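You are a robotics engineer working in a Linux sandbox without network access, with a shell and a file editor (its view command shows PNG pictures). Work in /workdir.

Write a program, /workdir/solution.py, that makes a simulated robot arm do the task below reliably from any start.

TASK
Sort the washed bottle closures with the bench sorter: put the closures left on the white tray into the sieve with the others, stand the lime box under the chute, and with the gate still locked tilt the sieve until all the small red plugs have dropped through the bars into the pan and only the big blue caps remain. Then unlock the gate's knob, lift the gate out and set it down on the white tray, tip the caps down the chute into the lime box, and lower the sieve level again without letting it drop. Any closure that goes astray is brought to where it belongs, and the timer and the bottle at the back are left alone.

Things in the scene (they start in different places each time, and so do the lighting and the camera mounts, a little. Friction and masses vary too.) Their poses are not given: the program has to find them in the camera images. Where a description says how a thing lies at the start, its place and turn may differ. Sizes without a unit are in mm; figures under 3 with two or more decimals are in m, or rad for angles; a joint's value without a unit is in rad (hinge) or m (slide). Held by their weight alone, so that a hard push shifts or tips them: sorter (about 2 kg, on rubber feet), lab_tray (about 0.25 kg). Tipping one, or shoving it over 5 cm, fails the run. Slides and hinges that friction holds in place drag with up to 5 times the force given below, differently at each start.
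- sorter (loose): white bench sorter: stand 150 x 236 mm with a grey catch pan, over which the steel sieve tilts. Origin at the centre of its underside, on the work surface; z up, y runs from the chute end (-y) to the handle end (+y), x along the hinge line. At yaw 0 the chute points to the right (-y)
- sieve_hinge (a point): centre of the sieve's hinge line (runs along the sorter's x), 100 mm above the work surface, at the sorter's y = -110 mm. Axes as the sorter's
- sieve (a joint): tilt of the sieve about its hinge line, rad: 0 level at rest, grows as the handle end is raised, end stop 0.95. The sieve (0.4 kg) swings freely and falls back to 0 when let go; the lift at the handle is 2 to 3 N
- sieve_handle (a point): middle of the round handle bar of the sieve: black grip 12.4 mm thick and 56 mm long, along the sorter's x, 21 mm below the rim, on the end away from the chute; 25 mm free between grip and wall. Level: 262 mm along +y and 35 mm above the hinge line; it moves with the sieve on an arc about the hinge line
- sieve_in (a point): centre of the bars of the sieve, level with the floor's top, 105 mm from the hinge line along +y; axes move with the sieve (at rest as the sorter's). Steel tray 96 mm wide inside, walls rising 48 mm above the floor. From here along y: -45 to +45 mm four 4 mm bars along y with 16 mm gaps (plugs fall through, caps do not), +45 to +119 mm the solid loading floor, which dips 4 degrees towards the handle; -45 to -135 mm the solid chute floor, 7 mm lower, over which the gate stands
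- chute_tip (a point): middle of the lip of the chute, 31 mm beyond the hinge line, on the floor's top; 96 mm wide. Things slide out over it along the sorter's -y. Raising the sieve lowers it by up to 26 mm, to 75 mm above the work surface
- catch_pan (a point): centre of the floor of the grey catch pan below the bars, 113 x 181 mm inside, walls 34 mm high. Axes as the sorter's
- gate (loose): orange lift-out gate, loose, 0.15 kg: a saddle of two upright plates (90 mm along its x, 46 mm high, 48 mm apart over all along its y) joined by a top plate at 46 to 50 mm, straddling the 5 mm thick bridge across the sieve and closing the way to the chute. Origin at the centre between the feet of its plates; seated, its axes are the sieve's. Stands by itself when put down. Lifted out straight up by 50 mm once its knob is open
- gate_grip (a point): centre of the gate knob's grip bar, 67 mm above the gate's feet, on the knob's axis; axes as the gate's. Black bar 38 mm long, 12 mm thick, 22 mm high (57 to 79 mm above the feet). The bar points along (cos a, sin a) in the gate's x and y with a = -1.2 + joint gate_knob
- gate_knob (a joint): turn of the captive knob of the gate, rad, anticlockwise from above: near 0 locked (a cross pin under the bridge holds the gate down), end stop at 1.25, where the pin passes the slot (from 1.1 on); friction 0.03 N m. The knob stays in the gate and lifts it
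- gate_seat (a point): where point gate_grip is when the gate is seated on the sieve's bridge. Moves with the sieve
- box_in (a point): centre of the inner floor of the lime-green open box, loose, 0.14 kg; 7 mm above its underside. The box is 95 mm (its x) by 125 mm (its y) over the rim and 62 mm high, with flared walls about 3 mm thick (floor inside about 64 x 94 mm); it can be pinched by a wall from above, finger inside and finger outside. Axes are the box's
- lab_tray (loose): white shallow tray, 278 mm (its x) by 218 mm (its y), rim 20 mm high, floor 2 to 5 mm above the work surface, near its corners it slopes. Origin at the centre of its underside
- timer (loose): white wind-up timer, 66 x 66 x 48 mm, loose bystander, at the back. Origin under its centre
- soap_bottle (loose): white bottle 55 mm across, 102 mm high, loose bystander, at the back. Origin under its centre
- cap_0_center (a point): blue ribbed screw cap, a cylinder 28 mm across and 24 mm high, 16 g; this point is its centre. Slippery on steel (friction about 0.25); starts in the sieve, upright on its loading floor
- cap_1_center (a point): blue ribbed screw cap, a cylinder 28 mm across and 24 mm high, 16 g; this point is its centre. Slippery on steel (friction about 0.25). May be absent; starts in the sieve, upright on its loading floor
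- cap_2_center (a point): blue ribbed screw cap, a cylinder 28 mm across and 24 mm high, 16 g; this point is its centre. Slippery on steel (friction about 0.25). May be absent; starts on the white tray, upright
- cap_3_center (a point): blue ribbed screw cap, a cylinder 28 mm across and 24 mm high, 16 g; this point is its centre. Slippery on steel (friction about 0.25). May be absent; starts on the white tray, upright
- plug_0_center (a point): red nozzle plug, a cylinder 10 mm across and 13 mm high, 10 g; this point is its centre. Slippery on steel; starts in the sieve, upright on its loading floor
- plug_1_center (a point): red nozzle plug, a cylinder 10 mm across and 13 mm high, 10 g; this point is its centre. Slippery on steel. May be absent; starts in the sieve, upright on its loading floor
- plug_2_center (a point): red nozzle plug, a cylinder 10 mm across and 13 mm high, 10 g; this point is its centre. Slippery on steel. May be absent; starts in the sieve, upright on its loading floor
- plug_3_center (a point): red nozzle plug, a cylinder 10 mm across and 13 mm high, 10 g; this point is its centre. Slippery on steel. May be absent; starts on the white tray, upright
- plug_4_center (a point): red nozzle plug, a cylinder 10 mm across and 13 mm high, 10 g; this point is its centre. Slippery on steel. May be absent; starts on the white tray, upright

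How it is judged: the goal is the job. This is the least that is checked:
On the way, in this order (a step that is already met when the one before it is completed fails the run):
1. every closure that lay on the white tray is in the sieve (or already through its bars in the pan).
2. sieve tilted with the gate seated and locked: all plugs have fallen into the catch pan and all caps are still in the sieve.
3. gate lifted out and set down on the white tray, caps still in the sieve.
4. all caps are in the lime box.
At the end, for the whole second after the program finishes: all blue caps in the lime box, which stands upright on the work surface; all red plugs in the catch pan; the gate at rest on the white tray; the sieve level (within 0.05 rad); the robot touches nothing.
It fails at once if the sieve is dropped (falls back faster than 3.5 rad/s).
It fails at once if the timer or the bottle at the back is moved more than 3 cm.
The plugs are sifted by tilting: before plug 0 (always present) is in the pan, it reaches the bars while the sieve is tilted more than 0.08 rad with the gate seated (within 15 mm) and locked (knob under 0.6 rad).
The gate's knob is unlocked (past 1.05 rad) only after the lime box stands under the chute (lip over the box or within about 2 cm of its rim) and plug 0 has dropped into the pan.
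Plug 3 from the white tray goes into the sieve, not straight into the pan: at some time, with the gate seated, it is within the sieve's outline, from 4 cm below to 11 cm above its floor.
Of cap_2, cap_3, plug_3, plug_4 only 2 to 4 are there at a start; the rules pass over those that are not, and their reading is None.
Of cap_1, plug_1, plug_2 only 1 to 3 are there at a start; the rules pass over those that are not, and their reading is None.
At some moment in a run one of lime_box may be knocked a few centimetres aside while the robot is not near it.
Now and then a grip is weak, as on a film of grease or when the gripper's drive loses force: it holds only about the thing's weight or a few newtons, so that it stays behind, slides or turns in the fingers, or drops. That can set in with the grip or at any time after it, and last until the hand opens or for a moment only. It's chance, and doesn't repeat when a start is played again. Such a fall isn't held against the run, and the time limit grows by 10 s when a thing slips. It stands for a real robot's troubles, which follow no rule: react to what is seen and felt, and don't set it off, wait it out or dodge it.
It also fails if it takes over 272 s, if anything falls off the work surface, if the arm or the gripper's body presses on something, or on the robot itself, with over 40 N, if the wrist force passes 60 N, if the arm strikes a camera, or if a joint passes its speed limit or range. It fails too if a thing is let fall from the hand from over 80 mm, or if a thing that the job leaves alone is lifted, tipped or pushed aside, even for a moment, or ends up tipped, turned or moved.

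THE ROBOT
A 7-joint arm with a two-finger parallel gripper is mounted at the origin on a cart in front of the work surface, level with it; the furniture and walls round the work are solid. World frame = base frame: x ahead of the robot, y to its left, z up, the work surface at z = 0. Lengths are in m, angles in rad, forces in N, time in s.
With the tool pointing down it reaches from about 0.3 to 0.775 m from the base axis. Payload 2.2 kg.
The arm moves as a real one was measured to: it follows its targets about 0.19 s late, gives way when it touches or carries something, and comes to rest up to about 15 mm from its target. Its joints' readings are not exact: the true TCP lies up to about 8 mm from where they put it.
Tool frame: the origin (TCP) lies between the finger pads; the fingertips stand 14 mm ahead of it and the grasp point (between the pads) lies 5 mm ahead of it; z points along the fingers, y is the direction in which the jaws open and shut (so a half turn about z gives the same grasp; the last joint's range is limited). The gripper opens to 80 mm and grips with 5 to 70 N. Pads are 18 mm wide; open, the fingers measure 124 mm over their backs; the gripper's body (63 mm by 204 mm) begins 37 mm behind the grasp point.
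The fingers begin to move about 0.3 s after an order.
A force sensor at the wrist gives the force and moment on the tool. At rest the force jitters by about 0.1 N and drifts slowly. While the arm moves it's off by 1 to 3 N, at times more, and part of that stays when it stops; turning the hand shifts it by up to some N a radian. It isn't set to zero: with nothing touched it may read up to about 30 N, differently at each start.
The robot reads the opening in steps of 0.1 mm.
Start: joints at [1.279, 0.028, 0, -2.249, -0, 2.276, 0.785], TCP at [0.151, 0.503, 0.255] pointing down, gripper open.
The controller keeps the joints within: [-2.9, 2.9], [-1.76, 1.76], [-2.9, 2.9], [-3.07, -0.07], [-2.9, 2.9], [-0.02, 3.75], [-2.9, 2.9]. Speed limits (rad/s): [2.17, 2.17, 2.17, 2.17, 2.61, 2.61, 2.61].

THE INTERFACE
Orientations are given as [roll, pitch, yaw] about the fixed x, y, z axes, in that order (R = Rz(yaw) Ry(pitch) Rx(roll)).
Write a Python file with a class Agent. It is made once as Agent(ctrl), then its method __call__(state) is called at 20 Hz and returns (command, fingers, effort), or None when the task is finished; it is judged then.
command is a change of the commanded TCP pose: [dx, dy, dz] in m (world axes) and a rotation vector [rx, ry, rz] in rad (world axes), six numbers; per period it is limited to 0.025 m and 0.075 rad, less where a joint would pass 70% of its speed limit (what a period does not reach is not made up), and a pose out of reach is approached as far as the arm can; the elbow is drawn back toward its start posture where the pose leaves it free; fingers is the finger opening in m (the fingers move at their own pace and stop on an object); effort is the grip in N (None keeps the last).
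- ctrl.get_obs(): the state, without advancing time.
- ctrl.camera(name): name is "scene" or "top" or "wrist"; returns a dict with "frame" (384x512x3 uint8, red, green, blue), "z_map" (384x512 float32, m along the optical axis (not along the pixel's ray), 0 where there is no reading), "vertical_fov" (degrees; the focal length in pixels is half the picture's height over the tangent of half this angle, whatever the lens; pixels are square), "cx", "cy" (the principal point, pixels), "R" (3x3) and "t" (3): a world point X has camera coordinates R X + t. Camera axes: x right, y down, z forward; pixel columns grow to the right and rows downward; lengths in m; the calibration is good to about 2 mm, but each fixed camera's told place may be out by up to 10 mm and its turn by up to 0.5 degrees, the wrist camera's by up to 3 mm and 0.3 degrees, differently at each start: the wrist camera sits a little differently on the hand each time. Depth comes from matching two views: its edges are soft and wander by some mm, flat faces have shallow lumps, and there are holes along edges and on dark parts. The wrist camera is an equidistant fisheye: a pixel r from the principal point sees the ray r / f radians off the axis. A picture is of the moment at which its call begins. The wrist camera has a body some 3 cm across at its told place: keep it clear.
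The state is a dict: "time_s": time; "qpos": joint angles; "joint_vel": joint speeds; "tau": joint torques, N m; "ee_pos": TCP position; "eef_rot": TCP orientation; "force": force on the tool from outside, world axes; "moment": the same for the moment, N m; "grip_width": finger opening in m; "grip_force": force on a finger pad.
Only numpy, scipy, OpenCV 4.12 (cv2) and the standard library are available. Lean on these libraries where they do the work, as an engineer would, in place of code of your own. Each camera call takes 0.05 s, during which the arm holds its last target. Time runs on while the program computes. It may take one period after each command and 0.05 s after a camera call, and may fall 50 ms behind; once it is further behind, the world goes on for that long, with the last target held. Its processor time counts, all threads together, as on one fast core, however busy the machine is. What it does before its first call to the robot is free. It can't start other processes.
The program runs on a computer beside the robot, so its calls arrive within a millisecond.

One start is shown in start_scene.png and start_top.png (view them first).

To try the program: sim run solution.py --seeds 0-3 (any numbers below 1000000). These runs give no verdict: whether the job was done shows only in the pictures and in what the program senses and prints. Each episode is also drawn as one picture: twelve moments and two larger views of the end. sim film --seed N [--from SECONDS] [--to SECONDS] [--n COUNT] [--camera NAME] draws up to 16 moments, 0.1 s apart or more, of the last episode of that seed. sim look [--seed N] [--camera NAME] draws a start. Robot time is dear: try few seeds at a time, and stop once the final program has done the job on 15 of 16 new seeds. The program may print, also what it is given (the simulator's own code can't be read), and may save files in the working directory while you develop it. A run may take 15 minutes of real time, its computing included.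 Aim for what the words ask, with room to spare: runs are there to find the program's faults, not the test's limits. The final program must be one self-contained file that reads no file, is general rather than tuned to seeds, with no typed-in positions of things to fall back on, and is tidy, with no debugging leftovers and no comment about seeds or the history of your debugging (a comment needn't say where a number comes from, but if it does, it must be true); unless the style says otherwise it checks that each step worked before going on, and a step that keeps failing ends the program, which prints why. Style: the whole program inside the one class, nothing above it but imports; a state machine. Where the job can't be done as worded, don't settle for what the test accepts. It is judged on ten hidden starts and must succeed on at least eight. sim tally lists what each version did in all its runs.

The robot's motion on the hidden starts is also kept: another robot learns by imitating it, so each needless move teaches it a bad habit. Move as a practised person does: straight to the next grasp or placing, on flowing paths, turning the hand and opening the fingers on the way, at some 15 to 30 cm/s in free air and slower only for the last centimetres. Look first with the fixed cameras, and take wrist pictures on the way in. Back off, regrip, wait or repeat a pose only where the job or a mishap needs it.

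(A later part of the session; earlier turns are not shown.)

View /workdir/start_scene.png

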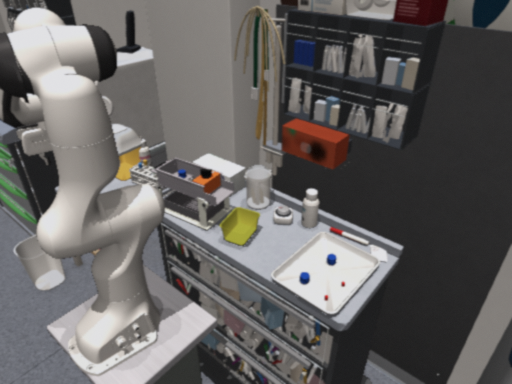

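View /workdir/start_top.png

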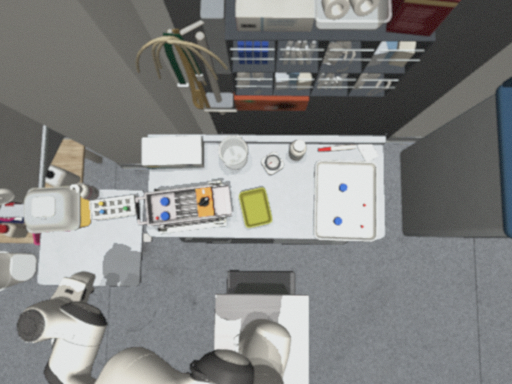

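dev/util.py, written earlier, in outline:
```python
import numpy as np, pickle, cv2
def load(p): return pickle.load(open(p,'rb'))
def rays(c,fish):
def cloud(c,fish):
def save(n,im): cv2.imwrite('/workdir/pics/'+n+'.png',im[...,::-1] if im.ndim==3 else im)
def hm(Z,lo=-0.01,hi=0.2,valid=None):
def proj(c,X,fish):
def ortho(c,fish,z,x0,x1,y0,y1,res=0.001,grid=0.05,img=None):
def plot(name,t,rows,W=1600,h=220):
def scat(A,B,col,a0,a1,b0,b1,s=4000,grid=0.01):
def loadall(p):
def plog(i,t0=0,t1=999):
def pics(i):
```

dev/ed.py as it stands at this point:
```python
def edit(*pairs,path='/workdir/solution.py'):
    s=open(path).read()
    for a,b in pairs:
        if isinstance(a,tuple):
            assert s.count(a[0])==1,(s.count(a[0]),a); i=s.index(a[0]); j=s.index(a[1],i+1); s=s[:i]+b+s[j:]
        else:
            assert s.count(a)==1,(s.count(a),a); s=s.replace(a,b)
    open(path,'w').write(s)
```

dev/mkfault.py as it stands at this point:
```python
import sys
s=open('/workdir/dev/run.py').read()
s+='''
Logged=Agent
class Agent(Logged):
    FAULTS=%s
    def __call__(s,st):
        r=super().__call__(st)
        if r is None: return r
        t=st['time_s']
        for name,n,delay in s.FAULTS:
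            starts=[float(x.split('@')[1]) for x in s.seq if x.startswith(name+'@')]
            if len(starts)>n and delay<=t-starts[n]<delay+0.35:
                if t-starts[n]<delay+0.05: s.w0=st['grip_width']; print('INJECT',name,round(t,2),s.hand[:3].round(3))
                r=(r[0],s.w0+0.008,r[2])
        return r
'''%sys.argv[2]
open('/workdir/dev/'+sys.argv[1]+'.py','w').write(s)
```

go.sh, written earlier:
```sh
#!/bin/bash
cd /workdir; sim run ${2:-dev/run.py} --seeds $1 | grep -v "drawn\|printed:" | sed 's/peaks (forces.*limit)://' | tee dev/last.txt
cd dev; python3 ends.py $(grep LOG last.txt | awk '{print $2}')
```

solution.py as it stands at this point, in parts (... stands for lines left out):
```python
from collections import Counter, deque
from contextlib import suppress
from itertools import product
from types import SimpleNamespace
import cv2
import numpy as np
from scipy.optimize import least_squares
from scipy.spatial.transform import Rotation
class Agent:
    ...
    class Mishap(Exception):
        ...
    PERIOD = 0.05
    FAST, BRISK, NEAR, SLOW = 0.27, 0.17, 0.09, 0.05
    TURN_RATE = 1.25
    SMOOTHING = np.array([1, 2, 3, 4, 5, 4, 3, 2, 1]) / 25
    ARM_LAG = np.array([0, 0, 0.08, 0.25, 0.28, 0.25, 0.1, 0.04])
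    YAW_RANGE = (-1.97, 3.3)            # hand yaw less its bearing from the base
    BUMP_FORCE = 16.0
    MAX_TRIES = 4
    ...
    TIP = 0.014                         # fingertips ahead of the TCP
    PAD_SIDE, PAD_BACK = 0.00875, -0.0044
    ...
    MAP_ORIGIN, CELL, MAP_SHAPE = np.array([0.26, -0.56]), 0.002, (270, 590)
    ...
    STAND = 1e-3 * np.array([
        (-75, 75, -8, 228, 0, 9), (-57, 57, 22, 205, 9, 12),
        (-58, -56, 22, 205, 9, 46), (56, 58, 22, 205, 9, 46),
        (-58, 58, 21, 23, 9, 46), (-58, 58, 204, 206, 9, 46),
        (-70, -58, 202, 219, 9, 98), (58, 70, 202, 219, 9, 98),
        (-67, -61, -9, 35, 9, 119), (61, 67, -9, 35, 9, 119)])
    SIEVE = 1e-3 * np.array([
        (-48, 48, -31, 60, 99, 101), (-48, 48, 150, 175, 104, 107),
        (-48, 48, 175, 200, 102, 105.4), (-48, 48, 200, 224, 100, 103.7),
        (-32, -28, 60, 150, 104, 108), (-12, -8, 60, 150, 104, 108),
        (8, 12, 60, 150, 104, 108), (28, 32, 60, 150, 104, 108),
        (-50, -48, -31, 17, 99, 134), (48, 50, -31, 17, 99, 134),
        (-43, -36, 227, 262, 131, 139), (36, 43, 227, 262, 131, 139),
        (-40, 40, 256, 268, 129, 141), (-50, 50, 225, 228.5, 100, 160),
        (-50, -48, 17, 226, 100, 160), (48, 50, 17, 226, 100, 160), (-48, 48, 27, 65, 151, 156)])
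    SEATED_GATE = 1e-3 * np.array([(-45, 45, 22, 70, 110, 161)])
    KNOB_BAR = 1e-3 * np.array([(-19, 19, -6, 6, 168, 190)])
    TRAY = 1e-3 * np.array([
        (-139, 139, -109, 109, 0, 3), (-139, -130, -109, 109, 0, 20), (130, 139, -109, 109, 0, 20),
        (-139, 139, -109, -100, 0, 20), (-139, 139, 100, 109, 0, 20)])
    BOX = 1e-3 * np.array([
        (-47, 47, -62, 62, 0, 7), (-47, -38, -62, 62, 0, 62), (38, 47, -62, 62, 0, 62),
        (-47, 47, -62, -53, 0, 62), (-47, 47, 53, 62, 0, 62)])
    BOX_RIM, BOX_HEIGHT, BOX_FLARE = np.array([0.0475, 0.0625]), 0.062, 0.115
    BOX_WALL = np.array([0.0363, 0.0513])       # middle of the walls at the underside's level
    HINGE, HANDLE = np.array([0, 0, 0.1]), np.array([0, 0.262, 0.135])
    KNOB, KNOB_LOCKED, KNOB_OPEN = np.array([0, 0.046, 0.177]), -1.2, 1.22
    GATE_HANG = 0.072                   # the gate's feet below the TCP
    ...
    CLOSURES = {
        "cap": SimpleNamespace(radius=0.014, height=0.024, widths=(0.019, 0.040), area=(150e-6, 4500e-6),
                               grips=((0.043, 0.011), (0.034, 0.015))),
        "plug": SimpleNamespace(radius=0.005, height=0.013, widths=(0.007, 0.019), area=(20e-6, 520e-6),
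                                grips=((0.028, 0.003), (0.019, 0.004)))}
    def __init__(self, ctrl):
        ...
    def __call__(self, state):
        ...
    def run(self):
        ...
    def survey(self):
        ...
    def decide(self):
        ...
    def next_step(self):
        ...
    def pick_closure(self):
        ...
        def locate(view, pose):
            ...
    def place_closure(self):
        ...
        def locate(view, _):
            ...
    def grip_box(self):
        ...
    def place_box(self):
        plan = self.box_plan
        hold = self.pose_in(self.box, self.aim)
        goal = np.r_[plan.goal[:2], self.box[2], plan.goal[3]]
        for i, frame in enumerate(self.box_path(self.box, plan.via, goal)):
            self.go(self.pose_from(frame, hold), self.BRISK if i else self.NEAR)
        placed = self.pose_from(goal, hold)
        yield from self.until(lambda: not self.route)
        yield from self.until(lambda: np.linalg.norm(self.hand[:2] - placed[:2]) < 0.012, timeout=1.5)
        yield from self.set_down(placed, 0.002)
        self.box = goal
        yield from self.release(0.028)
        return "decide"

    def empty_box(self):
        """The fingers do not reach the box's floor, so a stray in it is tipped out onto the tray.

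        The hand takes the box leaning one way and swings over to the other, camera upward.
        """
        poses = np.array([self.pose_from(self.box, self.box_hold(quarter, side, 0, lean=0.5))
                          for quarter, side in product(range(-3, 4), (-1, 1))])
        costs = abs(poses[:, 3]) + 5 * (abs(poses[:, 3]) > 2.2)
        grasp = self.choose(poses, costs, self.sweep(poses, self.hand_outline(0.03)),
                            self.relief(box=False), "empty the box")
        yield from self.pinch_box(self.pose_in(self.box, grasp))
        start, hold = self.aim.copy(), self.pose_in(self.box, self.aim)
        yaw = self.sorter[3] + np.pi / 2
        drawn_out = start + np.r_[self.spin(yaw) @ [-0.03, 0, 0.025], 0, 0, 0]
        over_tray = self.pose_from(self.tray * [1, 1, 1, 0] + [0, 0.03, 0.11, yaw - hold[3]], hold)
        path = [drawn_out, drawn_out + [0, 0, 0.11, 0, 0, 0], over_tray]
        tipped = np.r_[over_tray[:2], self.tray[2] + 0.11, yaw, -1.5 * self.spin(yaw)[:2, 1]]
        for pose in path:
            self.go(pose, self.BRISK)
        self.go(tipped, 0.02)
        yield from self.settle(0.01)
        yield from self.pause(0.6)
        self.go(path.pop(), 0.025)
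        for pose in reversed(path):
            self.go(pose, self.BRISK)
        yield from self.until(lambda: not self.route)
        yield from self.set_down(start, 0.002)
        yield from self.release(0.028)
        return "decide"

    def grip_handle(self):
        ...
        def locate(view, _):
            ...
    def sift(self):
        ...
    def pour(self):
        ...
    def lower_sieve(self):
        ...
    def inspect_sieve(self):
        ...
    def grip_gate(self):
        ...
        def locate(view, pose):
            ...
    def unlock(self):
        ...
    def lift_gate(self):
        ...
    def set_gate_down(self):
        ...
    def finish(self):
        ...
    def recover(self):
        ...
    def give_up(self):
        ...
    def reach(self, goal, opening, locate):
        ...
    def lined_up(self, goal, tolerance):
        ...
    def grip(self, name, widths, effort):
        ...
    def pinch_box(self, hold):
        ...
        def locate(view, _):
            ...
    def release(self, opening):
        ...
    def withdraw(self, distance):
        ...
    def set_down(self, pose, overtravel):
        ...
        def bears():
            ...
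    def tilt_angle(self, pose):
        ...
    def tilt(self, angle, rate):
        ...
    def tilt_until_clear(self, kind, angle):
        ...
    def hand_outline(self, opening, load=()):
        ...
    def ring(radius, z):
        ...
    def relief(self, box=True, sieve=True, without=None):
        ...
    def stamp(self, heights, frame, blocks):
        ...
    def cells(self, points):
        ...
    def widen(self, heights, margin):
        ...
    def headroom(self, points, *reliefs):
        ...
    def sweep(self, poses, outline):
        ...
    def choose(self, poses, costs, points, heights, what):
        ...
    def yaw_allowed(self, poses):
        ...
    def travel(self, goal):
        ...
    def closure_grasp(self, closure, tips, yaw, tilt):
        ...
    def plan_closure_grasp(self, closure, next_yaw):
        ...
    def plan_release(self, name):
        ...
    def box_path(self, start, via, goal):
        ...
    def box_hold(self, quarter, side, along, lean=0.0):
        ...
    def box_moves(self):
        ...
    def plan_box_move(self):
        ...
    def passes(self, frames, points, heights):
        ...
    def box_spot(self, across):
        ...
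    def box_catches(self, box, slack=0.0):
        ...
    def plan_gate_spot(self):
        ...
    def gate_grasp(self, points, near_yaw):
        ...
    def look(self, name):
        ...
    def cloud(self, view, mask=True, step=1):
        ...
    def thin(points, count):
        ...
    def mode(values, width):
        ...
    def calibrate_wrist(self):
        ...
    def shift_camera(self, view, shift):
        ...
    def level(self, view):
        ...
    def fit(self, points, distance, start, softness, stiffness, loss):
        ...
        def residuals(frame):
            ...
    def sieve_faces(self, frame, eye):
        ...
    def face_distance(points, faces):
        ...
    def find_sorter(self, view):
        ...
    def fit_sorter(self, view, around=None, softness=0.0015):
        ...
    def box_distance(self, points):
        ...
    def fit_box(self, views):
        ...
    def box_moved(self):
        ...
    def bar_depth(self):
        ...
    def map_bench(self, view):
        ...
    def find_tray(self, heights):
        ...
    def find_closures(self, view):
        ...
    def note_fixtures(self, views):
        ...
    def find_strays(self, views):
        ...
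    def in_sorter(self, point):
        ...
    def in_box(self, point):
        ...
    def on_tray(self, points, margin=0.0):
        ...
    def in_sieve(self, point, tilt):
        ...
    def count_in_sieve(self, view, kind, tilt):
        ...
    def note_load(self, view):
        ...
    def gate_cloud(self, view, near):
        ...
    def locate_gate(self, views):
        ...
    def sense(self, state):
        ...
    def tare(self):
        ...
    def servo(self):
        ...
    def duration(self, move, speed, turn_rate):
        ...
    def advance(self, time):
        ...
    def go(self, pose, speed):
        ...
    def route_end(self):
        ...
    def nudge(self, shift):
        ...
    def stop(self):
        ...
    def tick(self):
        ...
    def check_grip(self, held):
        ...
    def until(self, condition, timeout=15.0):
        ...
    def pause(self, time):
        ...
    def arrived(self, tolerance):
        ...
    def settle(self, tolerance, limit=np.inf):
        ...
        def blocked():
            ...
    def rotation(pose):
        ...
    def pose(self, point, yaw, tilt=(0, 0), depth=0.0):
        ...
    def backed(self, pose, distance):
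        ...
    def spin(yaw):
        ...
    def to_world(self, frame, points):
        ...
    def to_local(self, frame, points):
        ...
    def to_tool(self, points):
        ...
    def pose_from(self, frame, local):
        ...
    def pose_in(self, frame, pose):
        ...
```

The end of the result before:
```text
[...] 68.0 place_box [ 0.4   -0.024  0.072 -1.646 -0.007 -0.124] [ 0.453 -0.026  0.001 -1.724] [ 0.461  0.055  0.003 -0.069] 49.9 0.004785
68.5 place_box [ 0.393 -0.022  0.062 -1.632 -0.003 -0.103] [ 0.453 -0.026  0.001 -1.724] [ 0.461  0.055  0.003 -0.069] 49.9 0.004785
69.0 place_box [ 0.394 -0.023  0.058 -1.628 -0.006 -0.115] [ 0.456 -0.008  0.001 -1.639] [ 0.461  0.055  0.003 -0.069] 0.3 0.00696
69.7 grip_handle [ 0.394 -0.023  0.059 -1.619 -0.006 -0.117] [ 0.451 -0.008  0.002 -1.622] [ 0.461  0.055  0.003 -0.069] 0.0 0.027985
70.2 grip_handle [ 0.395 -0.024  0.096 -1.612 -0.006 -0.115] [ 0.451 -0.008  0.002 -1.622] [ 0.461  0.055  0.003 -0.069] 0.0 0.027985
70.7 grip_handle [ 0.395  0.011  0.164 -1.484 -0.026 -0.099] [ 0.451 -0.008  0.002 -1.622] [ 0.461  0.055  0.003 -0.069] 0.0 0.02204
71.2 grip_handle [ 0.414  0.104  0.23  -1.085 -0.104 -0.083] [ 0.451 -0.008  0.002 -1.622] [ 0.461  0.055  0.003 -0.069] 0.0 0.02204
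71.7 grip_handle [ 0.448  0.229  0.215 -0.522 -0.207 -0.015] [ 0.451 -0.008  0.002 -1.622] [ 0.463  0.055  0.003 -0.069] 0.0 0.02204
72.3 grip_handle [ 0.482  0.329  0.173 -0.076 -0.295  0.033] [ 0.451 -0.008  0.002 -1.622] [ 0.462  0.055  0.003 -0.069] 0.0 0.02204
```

```bash
cd /workdir; sim film --seed 16 --from 60.4 --to 64 --n 12 --camera wrist; cd dev; python3 -c "
from util import *
plog('29091_2690',59,70)"
```

View /workdir/pics/p.png

```text
picture: /workdir/pics/part_1_16.png
```

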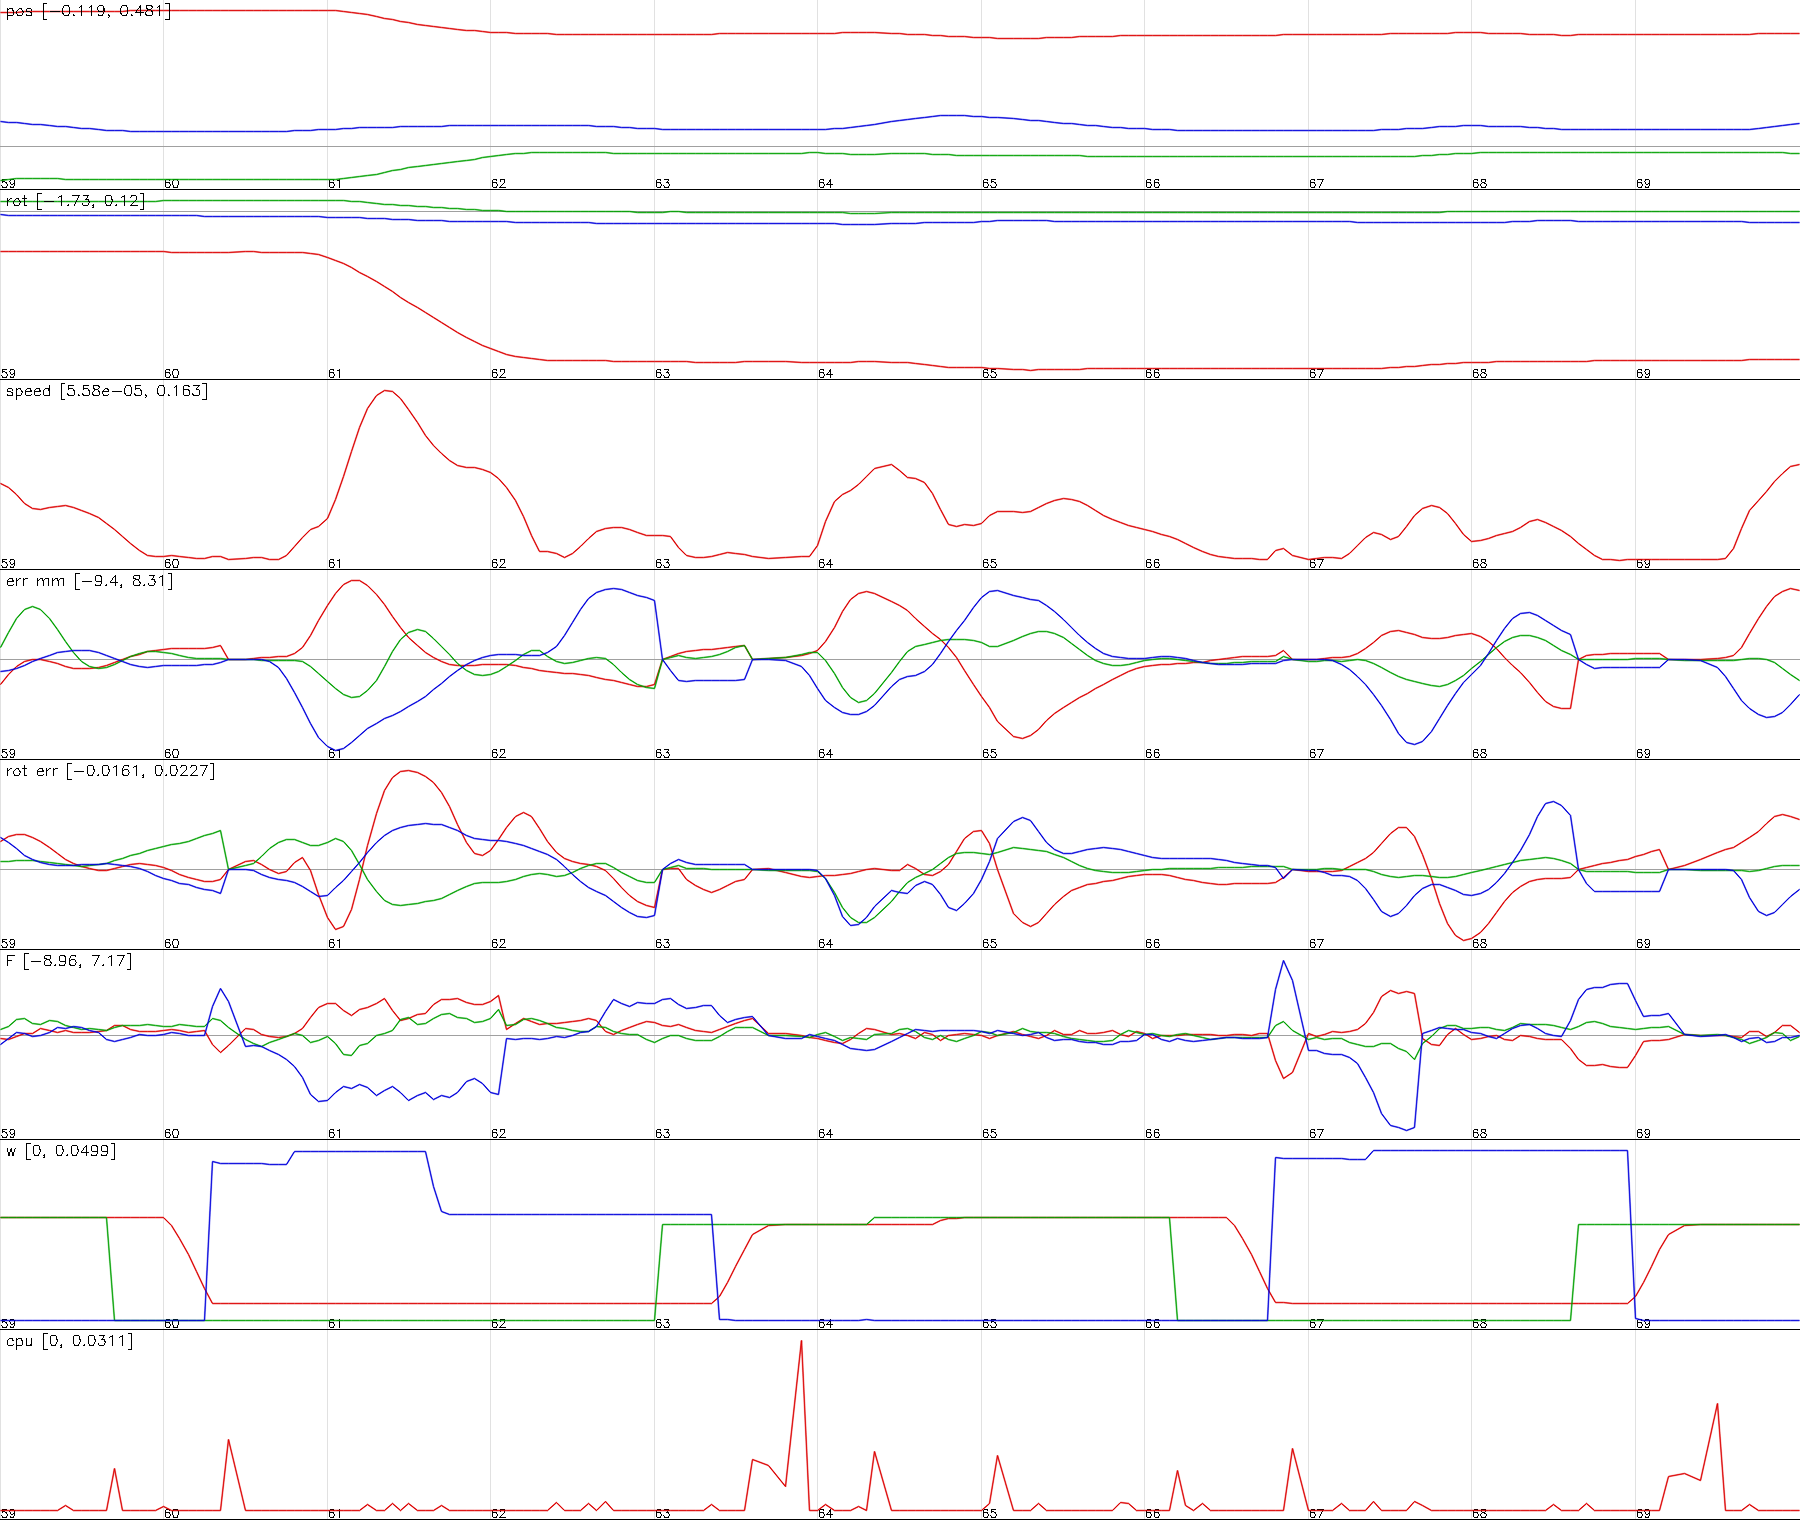

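```bash
cd /workdir/dev; python3 - <<'E'
from ed import edit
edit(
(("        drawn_out = start +","        yield from self.until(lambda: not self.route)\n        yield from self.set_down(start"),
'''        ahead, left, up = self.spin(yaw).T
        drawn_out = start + np.r_[0.025 * up - 0.03 * ahead, 0, 0, 0]
        raised = drawn_out + np.r_[0.11 * up, 0, 0, 0]
        over_tray = self.pose_from(np.r_[self.tray[:3] + 0.03 * ahead + 0.11 * up, yaw - hold[3]], hold)
        for pose in (drawn_out, raised, over_tray):
            self.go(pose, self.BRISK)
        self.go(self.pose([*over_tray[:2], self.tray[2] + 0.11], yaw, -1.5 * left[:2]), 0.02)
        yield from self.settle(0.01)
        yield from self.pause(0.6)
        self.go(over_tray, 0.025)
        for pose in (raised, drawn_out):
            self.go(pose, self.BRISK)
'''))
E
python3 mkfault.py f2 "[('place_closure',1,1.05)]"; ./go.sh 17 dev/f2.py
```

View /workdir/pics/e.png

```text
seed 17: ran (88.81 s, 0.06 s of it while the program computed)
   {'wrist_N': 6.23, 'joint_speed': 0.49}
    LOG 29440_2816
    INJECT place_closure 15.16 [ 0.469 -0.224  0.113]
    16.0 s, place_closure: the plug slipped out of the fingers
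    Done: the sieve is empty and level, the gate is on the tray, and no closure is seen astray.
    survey@0.0 pick_closure@2.6 place_closure@5.8 pick_closure@9.9 place_closure@14.1 recover@16.0 empty_box@17.5 pick_closure@34.3 place_closure@37.2 pick_closure@41.8 place_closure@46.2 grip_box@50.8 place_box@54.6 grip_handle@57.9 sift@62.1 lower_sieve@64.9 inspect_sieve@67.2 grip_gate@68.4 unlock@70.7 lift_gate@72.2 set_gate_down@73.2 grip_handle@76.5 pour@80.8 lower_sieve@83.5 inspect_sieve@85.7 finish@86.7
1 run
```

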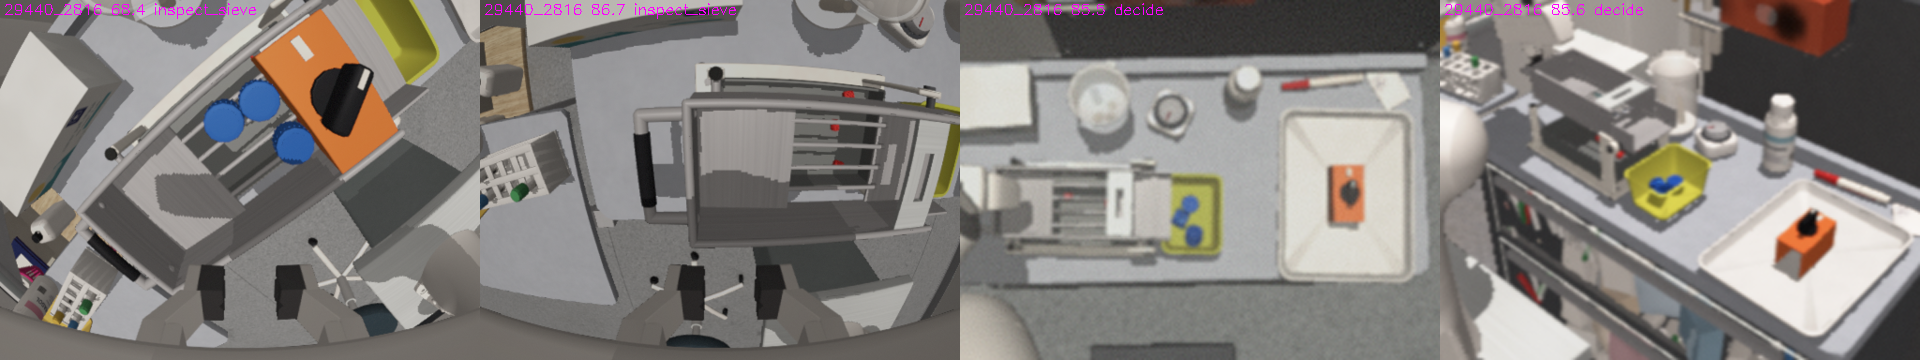

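```bash
cd /workdir; awk 'length>112{print FILENAME":"NR": "length": "$0}' solution.py; python3 - <<'E'
import re,ast
s=open('/workdir/solution.py').read()
names=set(re.findall(r'def (\w+)',s))|set(re.findall(r'\b([A-Z][A-Z_]{2,})\b',s))|set(re.findall(r'self\.(\w+)',s))
print([n for n in names if len(re.findall(r'\b'+n+r'\b',s))<2])
t=ast.parse(s)
stores={n.attr for n in ast.walk(t) if isinstance(n,ast.Attribute) and isinstance(n.ctx,ast.Store)}
loads={n.attr for n in ast.walk(t) if isinstance(n,ast.Attribute) and isinstance(n.ctx,ast.Load)}
print('never read',stores-loads)
init=[f for f in ast.walk(t) if isinstance(f,ast.FunctionDef) and f.name=='__init__'][0]
print('not in init',stores-{n.attr for n in ast.walk(init) if isinstance(n,ast.Attribute)})
for f in ast.walk(t):
    if isinstance(f,ast.FunctionDef):
        st={n.id for n in ast.walk(f) if isinstance(n,ast.Name) and isinstance(n.ctx,ast.Store)}|{a.arg for a in f.args.args}
        ld={n.id for n in ast.walk(f) if isinstance(n,ast.Name) and isinstance(n.ctx,ast.Load)}
        if st-ld-{'_','self'}: print(f.name,st-ld)
E
grep -n "#" solution.py | grep -v -- "-----"
```

```text
solution.py:983: 116:             fits += [self.fit(points, self.box_distance, np.r_[middle[:2], self.sorter[2], first + turn], *settings)
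solution.py:1058: 113:                                         (cv2.TERM_CRITERIA_MAX_ITER, 10, 0), 2, cv2.KMEANS_PP_CENTERS)[1].ravel()
solution.py:1298: 115:         return np.r_[self.to_world(frame, local[:3]), local[3] + frame[3], self.spin(frame[3])[:2, :2] @ local[4:]]
['MORPH_OPEN', 'MORPH_ELLIPSE', '__init__', 'TM_CCORR', 'INTER_AREA', '__call__', 'TERM_CRITERIA_MAX_ITER', 'MORPH_CLOSE', 'KMEANS_PP_CENTERS']
never read set()
not in init {'jolt', 'clear_height', 'bias', 'aim', 'weak', 'box_plan', 'failed_state', 'release_pose', 'eye', 'plans', 'fixed_views', 'elapsed', 'force_drift', 'push', 'sorter', 'at', 'xyz', 'hand', 'sent', 'aims', 'tray', 'via', 'bench', 'force_zero', 'verdict', 'force', 'gate_points', 'gate_hang', 'fixtures', 'regrip', 'support', 'level_pose'}
28:    # Motion
34:    YAW_RANGE = (-1.97, 3.3)            # hand yaw less its bearing from the base
38:    # Hand
39:    TIP = 0.014                         # fingertips ahead of the TCP
42:    # Height map: x and y of its first cell, cell size, cells
45:    # Parts as blocks (x0, x1, y0, y1, z0, z1) in their thing's frame
70:    BOX_WALL = np.array([0.0363, 0.0513])       # middle of the walls at the underside's level
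73:    GATE_HANG = 0.072                   # the gate's feet below the TCP
75:    # Closures: size, accepted grip widths and blob areas, and the grips as
76:    # (jaw opening, fingertip height over the support), the roomy one first
702:        # A spot is the TCP's x, y, z, the height down to which the closure needs room, and a cost.
1176:        # With joint 6 near half a turn the wrist is almost singular and the joints swing fast.
```

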